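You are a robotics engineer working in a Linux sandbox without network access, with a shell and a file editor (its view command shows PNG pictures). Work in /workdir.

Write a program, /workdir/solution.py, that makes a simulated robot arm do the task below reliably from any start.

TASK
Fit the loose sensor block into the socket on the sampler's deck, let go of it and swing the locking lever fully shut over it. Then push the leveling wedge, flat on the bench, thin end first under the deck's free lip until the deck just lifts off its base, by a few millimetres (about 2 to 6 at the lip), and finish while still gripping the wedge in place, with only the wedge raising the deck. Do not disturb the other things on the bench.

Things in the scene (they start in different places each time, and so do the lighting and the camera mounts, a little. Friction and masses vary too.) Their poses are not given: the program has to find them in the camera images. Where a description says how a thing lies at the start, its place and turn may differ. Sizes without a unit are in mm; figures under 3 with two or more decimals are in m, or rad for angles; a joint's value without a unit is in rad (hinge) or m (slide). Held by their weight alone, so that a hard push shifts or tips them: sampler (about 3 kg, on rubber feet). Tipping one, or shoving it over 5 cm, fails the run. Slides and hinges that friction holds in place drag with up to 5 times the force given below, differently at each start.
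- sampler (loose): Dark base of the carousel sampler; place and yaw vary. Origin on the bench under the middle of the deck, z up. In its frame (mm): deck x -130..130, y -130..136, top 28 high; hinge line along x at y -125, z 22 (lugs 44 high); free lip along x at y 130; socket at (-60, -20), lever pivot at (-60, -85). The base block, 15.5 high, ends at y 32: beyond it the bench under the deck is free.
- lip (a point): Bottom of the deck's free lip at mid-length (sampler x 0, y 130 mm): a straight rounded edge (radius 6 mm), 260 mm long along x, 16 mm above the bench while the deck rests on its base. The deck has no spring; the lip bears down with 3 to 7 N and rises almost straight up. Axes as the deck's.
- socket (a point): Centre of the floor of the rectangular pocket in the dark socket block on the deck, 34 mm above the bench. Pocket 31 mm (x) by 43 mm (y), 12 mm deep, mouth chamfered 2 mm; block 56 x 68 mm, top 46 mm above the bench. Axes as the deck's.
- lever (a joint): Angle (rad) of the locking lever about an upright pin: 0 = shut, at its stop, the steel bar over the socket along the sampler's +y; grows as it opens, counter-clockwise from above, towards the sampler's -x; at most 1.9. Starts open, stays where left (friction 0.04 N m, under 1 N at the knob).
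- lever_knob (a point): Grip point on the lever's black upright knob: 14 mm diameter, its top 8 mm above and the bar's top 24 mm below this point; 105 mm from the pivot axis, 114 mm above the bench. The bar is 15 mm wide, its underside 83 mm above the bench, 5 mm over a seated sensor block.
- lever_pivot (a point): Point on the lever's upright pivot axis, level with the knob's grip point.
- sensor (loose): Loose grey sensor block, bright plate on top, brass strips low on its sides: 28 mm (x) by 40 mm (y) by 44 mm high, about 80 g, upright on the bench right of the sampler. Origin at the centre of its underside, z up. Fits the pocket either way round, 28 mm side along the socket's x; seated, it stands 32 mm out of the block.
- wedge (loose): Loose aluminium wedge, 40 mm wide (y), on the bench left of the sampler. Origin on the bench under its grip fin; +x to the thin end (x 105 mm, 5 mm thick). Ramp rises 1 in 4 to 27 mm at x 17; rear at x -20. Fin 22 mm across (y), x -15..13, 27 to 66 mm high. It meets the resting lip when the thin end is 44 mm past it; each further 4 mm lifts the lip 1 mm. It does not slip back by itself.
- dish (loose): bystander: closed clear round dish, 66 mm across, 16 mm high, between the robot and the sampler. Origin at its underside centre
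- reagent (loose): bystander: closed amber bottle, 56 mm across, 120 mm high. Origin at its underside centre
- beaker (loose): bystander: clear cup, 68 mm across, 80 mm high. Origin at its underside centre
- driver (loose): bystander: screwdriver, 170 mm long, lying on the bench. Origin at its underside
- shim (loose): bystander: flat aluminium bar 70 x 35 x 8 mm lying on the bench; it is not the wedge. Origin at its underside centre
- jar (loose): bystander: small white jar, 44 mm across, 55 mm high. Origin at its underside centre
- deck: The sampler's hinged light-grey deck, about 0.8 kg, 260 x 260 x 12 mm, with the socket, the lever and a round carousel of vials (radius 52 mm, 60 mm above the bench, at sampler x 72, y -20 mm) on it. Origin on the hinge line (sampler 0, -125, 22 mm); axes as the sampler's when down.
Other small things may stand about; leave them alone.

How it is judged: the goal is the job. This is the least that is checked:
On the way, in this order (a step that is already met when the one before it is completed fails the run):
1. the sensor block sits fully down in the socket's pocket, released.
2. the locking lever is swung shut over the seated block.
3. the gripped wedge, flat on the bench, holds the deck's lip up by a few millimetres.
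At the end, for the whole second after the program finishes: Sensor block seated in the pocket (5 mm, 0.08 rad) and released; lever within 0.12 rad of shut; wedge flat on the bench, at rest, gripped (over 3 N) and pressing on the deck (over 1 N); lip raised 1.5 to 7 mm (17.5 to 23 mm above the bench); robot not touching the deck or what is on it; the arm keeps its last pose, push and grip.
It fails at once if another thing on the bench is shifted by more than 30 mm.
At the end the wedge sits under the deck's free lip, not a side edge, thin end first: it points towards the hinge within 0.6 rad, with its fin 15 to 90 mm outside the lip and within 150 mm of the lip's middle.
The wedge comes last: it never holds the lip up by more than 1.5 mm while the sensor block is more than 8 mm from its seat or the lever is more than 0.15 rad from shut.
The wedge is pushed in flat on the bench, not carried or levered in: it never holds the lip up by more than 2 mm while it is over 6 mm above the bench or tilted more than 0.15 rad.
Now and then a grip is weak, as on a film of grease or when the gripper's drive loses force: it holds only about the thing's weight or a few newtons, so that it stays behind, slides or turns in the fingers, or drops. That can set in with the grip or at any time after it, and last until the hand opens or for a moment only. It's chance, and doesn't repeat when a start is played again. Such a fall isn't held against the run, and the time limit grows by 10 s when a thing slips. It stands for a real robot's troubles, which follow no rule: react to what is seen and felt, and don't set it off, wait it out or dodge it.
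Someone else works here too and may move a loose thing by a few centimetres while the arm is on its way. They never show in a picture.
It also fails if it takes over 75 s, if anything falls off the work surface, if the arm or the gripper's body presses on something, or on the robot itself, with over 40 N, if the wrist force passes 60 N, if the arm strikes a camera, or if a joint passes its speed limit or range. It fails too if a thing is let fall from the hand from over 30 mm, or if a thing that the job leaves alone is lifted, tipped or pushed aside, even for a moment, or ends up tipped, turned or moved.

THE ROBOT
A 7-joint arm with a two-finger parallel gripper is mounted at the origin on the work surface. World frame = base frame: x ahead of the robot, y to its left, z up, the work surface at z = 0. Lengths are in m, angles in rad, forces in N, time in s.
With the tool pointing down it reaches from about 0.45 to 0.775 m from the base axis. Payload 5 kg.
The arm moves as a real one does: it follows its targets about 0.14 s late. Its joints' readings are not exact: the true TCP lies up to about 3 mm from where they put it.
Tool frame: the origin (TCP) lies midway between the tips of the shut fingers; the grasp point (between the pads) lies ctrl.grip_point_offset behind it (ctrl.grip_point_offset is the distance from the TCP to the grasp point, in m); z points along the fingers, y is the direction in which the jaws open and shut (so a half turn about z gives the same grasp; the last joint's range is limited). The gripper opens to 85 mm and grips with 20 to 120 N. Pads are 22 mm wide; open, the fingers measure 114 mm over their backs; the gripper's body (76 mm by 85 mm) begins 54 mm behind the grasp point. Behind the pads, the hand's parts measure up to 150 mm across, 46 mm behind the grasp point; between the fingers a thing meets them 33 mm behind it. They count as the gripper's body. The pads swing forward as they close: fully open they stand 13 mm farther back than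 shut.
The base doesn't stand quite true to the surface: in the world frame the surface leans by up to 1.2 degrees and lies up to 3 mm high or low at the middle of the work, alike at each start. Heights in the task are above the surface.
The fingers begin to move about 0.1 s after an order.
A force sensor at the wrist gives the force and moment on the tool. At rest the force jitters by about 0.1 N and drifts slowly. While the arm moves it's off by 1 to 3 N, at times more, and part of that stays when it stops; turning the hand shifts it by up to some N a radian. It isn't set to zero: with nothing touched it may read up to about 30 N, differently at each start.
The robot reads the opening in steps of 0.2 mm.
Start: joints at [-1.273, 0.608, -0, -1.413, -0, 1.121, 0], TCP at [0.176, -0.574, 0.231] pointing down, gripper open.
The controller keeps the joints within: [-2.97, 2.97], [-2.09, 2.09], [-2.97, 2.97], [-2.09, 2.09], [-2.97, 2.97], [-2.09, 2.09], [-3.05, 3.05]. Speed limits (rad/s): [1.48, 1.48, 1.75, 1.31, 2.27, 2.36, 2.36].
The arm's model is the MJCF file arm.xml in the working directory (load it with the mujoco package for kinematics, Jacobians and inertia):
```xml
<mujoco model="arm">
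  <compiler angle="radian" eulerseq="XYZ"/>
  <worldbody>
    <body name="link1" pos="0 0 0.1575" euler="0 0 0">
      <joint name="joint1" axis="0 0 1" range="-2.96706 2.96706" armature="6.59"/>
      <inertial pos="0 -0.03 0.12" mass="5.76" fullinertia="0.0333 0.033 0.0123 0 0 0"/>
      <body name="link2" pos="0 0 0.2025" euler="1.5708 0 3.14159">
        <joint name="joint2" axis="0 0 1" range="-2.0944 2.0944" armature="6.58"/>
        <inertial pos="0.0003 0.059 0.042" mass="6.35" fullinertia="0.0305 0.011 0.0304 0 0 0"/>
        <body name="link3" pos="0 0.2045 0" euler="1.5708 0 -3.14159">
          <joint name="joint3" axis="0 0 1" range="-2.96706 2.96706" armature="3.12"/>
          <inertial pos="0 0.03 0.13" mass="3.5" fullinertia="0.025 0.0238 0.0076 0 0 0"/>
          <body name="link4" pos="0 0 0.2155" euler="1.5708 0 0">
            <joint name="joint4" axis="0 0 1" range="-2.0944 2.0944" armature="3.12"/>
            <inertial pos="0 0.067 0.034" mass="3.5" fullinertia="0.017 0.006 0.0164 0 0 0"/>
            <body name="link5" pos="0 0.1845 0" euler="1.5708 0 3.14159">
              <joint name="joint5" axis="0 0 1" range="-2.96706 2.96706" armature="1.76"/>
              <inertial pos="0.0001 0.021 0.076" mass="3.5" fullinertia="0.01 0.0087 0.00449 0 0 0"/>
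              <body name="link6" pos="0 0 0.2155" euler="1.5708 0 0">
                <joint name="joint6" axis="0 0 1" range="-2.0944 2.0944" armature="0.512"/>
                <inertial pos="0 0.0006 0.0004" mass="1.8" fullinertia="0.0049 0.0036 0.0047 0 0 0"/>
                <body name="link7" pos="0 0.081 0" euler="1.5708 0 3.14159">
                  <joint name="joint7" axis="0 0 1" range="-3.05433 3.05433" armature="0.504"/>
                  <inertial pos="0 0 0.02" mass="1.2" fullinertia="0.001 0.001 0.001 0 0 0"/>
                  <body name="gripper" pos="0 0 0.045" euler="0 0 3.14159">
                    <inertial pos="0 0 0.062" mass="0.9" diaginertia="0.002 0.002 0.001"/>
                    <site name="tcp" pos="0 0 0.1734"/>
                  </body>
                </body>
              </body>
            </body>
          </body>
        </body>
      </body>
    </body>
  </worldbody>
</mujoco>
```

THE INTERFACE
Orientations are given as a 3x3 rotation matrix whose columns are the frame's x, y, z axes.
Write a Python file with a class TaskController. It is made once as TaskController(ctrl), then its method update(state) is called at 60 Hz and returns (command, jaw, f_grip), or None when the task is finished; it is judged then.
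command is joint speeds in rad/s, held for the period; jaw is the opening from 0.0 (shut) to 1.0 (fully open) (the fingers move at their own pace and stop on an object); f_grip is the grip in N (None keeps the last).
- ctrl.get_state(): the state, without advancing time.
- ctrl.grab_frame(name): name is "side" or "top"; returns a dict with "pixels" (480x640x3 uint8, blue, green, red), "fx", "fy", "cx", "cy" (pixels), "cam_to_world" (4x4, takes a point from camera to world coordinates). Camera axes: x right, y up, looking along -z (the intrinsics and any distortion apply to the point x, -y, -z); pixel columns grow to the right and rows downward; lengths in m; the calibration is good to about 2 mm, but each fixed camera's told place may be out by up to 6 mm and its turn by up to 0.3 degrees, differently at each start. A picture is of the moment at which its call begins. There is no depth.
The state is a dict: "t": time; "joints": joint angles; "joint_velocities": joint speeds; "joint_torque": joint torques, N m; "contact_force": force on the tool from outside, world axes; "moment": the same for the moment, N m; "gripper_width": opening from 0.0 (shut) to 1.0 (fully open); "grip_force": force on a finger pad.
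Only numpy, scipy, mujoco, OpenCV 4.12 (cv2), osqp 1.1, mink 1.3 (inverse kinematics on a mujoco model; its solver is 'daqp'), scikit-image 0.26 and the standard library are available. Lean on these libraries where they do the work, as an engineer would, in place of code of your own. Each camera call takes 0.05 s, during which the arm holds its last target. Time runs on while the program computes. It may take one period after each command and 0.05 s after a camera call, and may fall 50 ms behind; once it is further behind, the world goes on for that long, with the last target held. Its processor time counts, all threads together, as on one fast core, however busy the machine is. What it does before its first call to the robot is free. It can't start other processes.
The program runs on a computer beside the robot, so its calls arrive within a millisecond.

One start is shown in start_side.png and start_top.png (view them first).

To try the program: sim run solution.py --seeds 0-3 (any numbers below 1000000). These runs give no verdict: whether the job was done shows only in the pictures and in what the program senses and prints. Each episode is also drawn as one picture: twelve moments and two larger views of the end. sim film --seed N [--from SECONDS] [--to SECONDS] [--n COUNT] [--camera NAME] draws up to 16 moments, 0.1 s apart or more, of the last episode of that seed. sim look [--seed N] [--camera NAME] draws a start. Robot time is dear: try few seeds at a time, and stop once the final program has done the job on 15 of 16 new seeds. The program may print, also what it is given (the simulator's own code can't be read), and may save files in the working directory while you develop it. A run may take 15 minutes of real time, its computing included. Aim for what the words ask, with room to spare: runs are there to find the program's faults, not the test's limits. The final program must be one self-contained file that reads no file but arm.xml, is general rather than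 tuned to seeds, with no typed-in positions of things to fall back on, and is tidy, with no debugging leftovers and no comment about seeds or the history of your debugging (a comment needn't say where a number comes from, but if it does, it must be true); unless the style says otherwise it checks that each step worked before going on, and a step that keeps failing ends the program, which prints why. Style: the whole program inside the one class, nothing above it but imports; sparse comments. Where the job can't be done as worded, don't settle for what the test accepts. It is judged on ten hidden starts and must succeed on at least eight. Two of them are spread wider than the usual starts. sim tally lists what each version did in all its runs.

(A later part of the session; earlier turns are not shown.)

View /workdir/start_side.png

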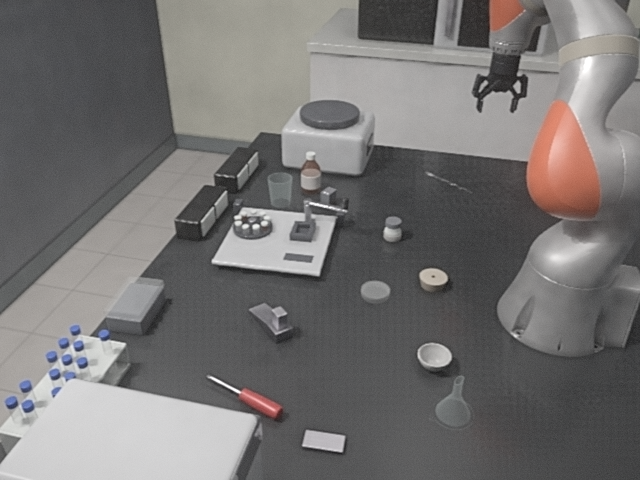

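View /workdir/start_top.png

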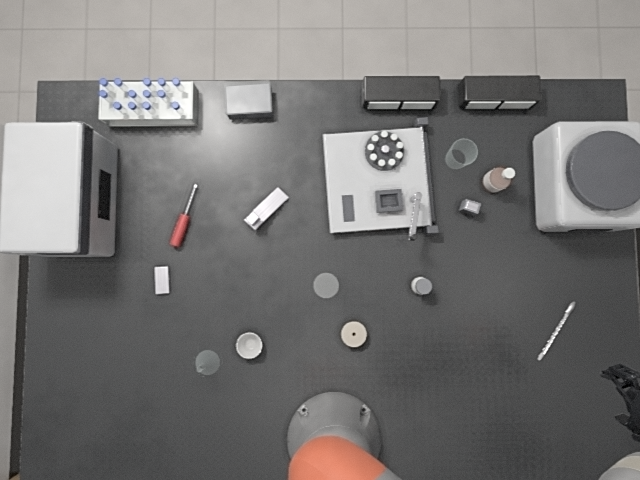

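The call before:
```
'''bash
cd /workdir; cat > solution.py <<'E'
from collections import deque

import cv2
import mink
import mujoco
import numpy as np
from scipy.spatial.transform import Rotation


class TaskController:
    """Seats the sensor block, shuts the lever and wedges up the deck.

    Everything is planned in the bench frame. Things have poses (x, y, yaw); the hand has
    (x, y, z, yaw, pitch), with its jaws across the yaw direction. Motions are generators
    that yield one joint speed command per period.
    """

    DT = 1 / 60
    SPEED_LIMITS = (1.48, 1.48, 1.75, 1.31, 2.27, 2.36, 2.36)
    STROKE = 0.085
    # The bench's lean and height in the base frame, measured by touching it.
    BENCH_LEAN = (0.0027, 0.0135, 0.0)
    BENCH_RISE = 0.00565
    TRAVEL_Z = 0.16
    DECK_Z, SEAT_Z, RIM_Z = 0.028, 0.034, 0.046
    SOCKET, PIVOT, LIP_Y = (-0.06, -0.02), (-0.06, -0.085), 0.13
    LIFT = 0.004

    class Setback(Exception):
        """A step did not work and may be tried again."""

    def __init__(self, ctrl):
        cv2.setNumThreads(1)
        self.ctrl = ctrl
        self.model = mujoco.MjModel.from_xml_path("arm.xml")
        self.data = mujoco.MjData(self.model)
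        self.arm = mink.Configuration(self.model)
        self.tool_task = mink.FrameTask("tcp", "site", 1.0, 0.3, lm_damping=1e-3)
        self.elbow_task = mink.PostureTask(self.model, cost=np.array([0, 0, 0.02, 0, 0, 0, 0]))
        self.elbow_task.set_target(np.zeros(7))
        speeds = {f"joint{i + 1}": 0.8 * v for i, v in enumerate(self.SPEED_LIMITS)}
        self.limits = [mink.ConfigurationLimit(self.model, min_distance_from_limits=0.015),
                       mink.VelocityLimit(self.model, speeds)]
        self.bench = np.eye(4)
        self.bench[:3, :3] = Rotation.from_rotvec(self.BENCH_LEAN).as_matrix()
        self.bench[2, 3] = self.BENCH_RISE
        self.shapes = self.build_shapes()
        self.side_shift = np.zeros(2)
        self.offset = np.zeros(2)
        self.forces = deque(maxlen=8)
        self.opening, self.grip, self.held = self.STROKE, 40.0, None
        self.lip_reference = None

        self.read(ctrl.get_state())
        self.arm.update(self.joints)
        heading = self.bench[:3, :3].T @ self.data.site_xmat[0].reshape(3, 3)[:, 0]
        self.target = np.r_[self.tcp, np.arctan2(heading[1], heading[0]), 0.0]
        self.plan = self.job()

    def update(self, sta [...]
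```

```text
 |  lever score 0.16 |  deck [ 0.694 -0.111 -0.189], lever 1.68, side shift [3.  2.7] |  sensor [ 0.41  -0.216  0.503] on 0.0, scores [np.float64(0.4), np.float64(0.23)] |  grasp [0, 0.018, 0.056] with 34 mm to spare |  wedge [0.424 0.274 5.355], score 0.42 |  lane [ 1.   -0.01] |  seated score 0.19 [-3.  2. 41.] |  seated score 0.14 [-2.  -3.  81.9] | -0.15], [0.63, -0.3], [0.63, -0.3], [0.71, -0.44]] 0.4900863190000001
 |  lever score 0.24 |  deck [ 0.549 -0.103  0.182], lever 1.44, side shift [-1.4 -2.3] |  sensor [ 0.375 -0.252  0.102] on 0.0, scores [np.float64(0.43), np.float64(0.25)] |  grasp [0, 0.018, 0.056] with -3 mm to spare |  wedge [0.495 0.195 6.128], score 0.43 |  lane [ 0. -0.] |  seated score 0.24 [-3.  3.  0.] |  seated score 0.11 [-2.  2.  0.] | -0.42], [0.65, -0.33], [0.65, -0.33], [0.55, -0.56]] 0.576282964
 |  lever score 0.24 |  deck [ 0.578 -0.118 -0.161], lever 1.48, side shift [-0.6  1.2] |  sensor [ 0.499 -0.381  2.156] on 0.0, scores [np.float64(0.39), np.float64(0.25)] |  grasp [0, 0.018, 0.056] with 37 mm to spare |  wedge [0.308 0.357 5.983], score 0.49 |  lane [ 0. -0.] |  seated score 0.20 [-2.  2. 41.] |  seated score 0.17 [ 1.  -3.  81.9] | -0.24], [0.65, -0.41], [0.65, -0.41], [0.59, -0.33]] 0.5076734250000001
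 |  lever score 0.26 |  deck [ 0.581 -0.139  0.033], lever 1.48, side shift [ 0.3 -1.2] |  sensor [ 0.353 -0.256  2.638] on 0.0, scores [np.float64(0.41), np.float64(0.24)] |  grasp [0, 0.018, 0.056] with 18 mm to spare |  wedge [0.395 0.357 6.134], score 0.43 |  lane [ 0. -0.] |  seated score 0.22 [-2.  3.  0.] |  seated score 0.18 [  3.    1.  -81.9] | 0.2], [0.65, -0.38], [0.65, -0.38], [0.52, -0.42]] 0.6012741529999999
 |  lever score 0.24 |  deck [ 0.643  0.052 -0.166], lever 1.48, side shift [0.8 0.2] |  sensor [ 0.597 -0.242  2.839] on 0.0, scores [np.float64(0.31), np.float64(0.17)] |  grasp [0, 0.018, 0.056] with 30 mm to spare |  wedge [0.421 0.26  0.031], score 0.47 |  lane [ 0. -0.] |  seated score 0.17 [-3. -2. 41.] |  seated score 0.09 [-1.   1.  81.9] | 0.2], [0.67, -0.41], [0.67, -0.41], [0.6, -0.35]] 0.6298459549999995
 |  lever score 0.26 |  deck [ 0.618 -0.071 -0.083], lever 1.48, side shift [-0.7  0.8] |  sensor [ 0.444 -0.402  2.115] on 0.0, scores [np.float64(0.38), np.float64(0.24)] |  grasp [0, 0.018, 0.056] with 113 mm to spare |  wedge [0.506 0.243 5.828], score 0.45 |  lane [ 0. -0.] |  seated score 0.23 [-3.  1.  0.] |  seated score 0.19 [-2. -3.  0.] | -0.18], [0.66, -0.38], [0.66, -0.38], [0.59, -0.28]] 0.564112401
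 |  lever score 0.25 |  deck [ 0.6   -0.061 -0.042], lever 1.26, side shift [-0.2 -0.3] |  sensor [ 0.456 -0.255  2.921] on 0.0, scores [np.float64(0.34), np.float64(0.25)] |  grasp [0, 0.018, 0.056] with 41 mm to spare |  wedge [0.324 0.303 0.442], score 0.39 |  lane [ 0. -0.] |  seated score 0.19 [ -3.   0. -41.] |  seated score 0.17 [ -2.   -2.  -81.9] | -0.16], [0.67, -0.42], [0.67, -0.42], [0.62, -0.34]] 0.6379398150000002
 |  lever score 0.22 |  deck [ 0.652  0.044 -0.106], lever 1.38, side shift [-0.8  1.2] |  sensor [ 0.367 -0.291  0.385] on 0.0, scores [np.float64(0.36), np.float64(0.19)] |  grasp [0, 0.018, 0.056] with 45 mm to spare |  wedge [0.438 0.241 5.753], score 0.46 |  lane [ 0. -0.] |  seated score 0.17 [-1. -2.  0.] |  seated score 0.10 [-1.  0. 41.] | -0.21], [0.65, -0.37], [0.65, -0.37], [0.66, -0.28]] 0.6118269470000008
 |  lever score 0.22 |  deck [0.601 0.021 0.115], lever 1.36, side shift [ 1.7 -1.7] |  sensor [ 0.496 -0.399  2.859] on 0.0, scores [np.float64(0.33), np.float64(0.25)] |  grasp [0, 0.018, 0.056] with 68 mm to spare |  wedge [0.346 0.331 5.76 ], score 0.48 |  lane [15.4  -0.08] |  seated score 0.17 [-2.   1.  81.9] |  seated score 0.11 [ 0.  -3.  81.9] | -0.22], [0.66, -0.42], [0.66, -0.42], [0.65, -0.31]] 0.7412928379999997
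 |  lever score 0.23 |  deck [ 0.648 -0.016  0.111], lever 1.26, side shift [0.7 4.7] |  sensor [ 0.527 -0.35   0.282] on 0.0, scores [np.float64(0.42), np.float64(0.23)] |  grasp [0, 0.018, 0.056] with 29 mm to spare |  wedge [0.468 0.332 5.928], score 0.42 |  lane [ 0. -0.] |  seated score 0.17 [-3.  1. 41.] |  seated score 0.12 [-1.  -3.  81.9] | -0.19], [0.7, -0.4], [0.7, -0.4], [0.65, -0.31]] 0.5044218110000003
 |  lever score 0.19 |  deck [ 0.695 -0.031 -0.136], lever 1.56, side shift [0.2 3. ] |  sensor [ 0.466 -0.338  0.38 ] on 0.0, scores [np.float64(0.39), np.float64(0.21)] |  grasp [0, 0.018, 0.056] with 68 mm to spare |  wedge [0.465 0.26  5.61 ], score 0.42 |  lane [ 2.   -0.02] |  seated score 0.17 [-3.   1.  81.9] |  seated score 0.05 [-1.  -3.  81.9] | -0.21], [0.69, -0.41], [0.69, -0.41], [0.64, -0.34]] 0.4888544100000001
 |  lever score 0.22 |  deck [ 0.627 -0.136 -0.185], lever 1.58, side shift [-5.  -1.3] |  sensor [ 0.493 -0.335  2.315] on 0.0, scores [np.float64(0.29), np.float64(0.24)] |  grasp [0, 0.018, 0.056] with 19 mm to spare |  wedge [0.536 0.337 5.934], score 0.41 |  lane [ 0. -0.] |  seated score 0.17 [ -2.   2. -41.] |  seated score 0.11 [-1.  -3.  81.9] | -0.17], [0.63, -0.38], [0.63, -0.38], [0.48, -0.42]] 0.6743910290000006
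 |  lever score 0.25 |  deck [ 0.588  0.083 -0.134], lever 1.30, side shift [-1.6 -1.8] |  sensor [ 0.491 -0.296  2.72 ] on 0.0, scores [np.float64(0.4), np.float64(0.19)] |  grasp [0, 0.018, 0.056] with 67 mm to spare |  wedge [0.467 0.43  6.108], score 0.44 |  lane [ 7.084e+01 -1.000e-02] |  seated score 0.21 [-3. -2. 41.] |  seated score 0.10 [-3.  1.  0.] | -0.19], [0.71, -0.41], [0.71, -0.41], [0.4, 0.07]] 0.6899388050000006
 |  lever score 0.22 |  deck [ 0.648  0.042 -0.093], lever 1.32, side shift [ 5.7 -1.3] |  sensor [ 0.482 -0.23   2.679] on 0.0, scores [np.float64(0.38), np.float64(0.2)] |  grasp [0, 0.018, 0.056] with 30 mm to spare |  wedge [0.478 0.43  0.455], score 0.33 |  lane [ 0. -0.] |  seated score 0.14 [-3. -2. 41.] |  seated score 0.06 [-2.  -3.  81.9] | -0.17], [0.71, -0.41], [0.71, -0.41], [0.61, -0.27]] 0.7803480759999992
 |  lever score 0.28 |  deck [ 0.585 -0.043  0.148], lever 1.60, side shift [-1.7 -2. ] |  sensor [ 0.535 -0.276  0.703] on 0.0, scores [np.float64(0.31), np.float64(0.28)] |  grasp [0, 0.018, 0.056] with 72 mm to spare |  wedge [0.55  0.412 5.547], score 0.45 |  lane [18.28  0.02] |  seated score 0.21 [-2.  1.  0.] |  seated score 0.17 [ 1.  1. 41.] | -0.2], [0.62, -0.43], [0.62, -0.43], [0.56, -0.58]] 0.6923588029999994
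 |  lever score 0.31 |  deck [ 0.637 -0.039 -0.185], lever 1.56, side shift [1.8 0.8] |  sensor [ 0.373 -0.29   2.859] on 0.0, scores [np.float64(0.42), np.float64(0.2)] |  grasp [0, 0.018, 0.056] with 64 mm to spare |  wedge [0.41  0.414 0.467], score 0.52 |  lane [ 7.04 -0.02] |  seated score 0.14 [-2.  1. 41.] |  seated score 0.09 [-1.   1.  81.9] | -0.17], [0.68, -0.41], [0.68, -0.41], [0.56, -0.59]] 0.6472776089999996
 |  lever score 0.21 |  deck [ 0.681  0.001 -0.06 ], lever 1.34, side shift [-3.8 -1. ] |  sensor [ 0.456 -0.475  0.626] on 0.0, scores [np.float64(0.37), np.float64(0.21)] |  grasp [0, 0.018, 0.056] with 78 mm to spare |  wedge [0.455 0.322 0.062], score 0.51 |  lane [66.4  -0.08] |  seated score 0.17 [ -3.  -1. -41.] |  seated score 0.13 [-3.  -3.  81.9] | -0.2], [0.66, -0.42], [0.66, -0.42], [0.58, -0.34]] 0.6445627839999979
 |  lever score 0.22 |  deck [ 0.625 -0.164 -0.046], lever 1.30, side shift [-1.8 -3.6] |  sensor [ 0.372 -0.37   0.061] on 0.0, scores [np.float64(0.45), np.float64(0.21)] |  grasp [0, 0.018, 0.056] with 62 mm to spare |  wedge [ 0.452  0.316 -0.062], score 0.42 |  lane [ 0. -0.] |  seated score 0.21 [-2.  1.  0.] |  seated score 0.21 [-1.  0.  0.] | -0.19], [0.69, -0.42], [0.69, -0.42], [0.59, -0.42]] 0.5804088589999985
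 |  lever score 0.25 |  deck [ 0.641  0.01  -0.159], lever 1.70, side shift [0.4 2. ] |  sensor [ 0.567 -0.386 -0.082] on 0.0, scores [np.float64(0.34), np.float64(0.21)] |  grasp [0, 0.018, 0.056] with 19 mm to spare |  wedge [0.49  0.245 6.058], score 0.42 |  lane [ 0. -0.] |  seated score 0.17 [-3.   1.  81.9] |  seated score 0.08 [-3.   3.  81.9] | -0.18], [0.69, -0.39], [0.69, -0.39], [0.6, -0.32]] 0.6341669609999983
 |  lever score 0.23 |  deck [ 0.612  0.012 -0.175], lever 1.46, side shift [0.2 0. ] |  sensor [ 0.377 -0.412  0.041] on 0.0, scores [np.float64(0.4), np.float64(0.2)] |  grasp [0, 0.018, 0.056] with 163 mm to spare |  wedge [0.321 0.372 5.984], score 0.51 |  lane [ 5.44e+01 -4.00e-02] |  seated score 0.16 [-2. -1. 41.] |  seated score 0.10 [-2.   3.  81.9] | -0.18], [0.64, -0.44], [0.64, -0.44], [0.36, 0.11]] 0.5807125749999997
 |  lever score 0.25 |  deck [ 0.562 -0.071  0.012], lever 1.42, side shift [-2.7 -0.6] |  sensor [ 0.425 -0.481  0.323] on 0.0, scores [np.float64(0.3), np.float64(0.26)] |  grasp [0, 0.018, 0.056] with 139 mm to spare |  wedge [0.404 0.318 5.698], score 0.46 |  lane [ 8.96 -0.08] |  seated score 0.18 [ -2.   2. -41.] |  seated score 0.13 [  0.   -2.  -81.9] | -0.16], [0.68, -0.43], [0.68, -0.43], [0.63, -0.35]] 0.5170245950000023
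 |  lever score 0.24 |  deck [ 0.683 -0.117 -0.164], lever 1.76, side shift [5.2 1.3] |  sensor [ 0.573 -0.343  2.659] on 0.0, scores [np.float64(0.32), np.float64(0.21)] |  grasp [0, 0.028, 0.056] with 18 mm to spare |  wedge [0.419 0.424 6.12 ], score 0.39 |  lane [ 0. -0.] |  seated score 0.16 [-2.   0.  81.9] |  seated score 0.16 [ 0.  -2.  81.9] | -0.18], [0.67, -0.39], [0.67, -0.39]] 0.4080803899999985
 |  lever score 0.22 |  deck [0.649 0.054 0.06 ], lever 1.50, side shift [0.6 0.8] |  sensor [ 0.474 -0.359  0.462] on 0.0, scores [np.float64(0.4), np.float64(0.22)] |  grasp [0, 0.018, 0.056] with 66 mm to spare |  wedge [0.394 0.372 6.134], score 0.45 |  lane [ 0. -0.] |  seated score 0.18 [ -1.   -2.  -81.9] |  seated score 0.11 [  0.   -3.  -81.9] | -0.19], [0.65, -0.41], [0.65, -0.41], [0.64, -0.3]] 0.6019926240000011
 |  lever score 0.21 |  deck [ 0.61  -0.061 -0.159], lever 1.26, side shift [-0.8  0.7] |  sensor [ 0.56  -0.331  2.516] on 0.0, scores [np.float64(0.35), np.float64(0.24)] |  grasp [0, 0.018, 0.056] with 27 mm to spare |  wedge [0.562 0.249 5.972], score 0.47 |  lane [ 0. -0.] |  seated score 0.18 [-2.  1. 41.] |  seated score 0.11 [ 0.   0.  81.9] | -0.17], [0.64, -0.43], [0.64, -0.43], [0.57, -0.59]] 0.4118752299999997
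```

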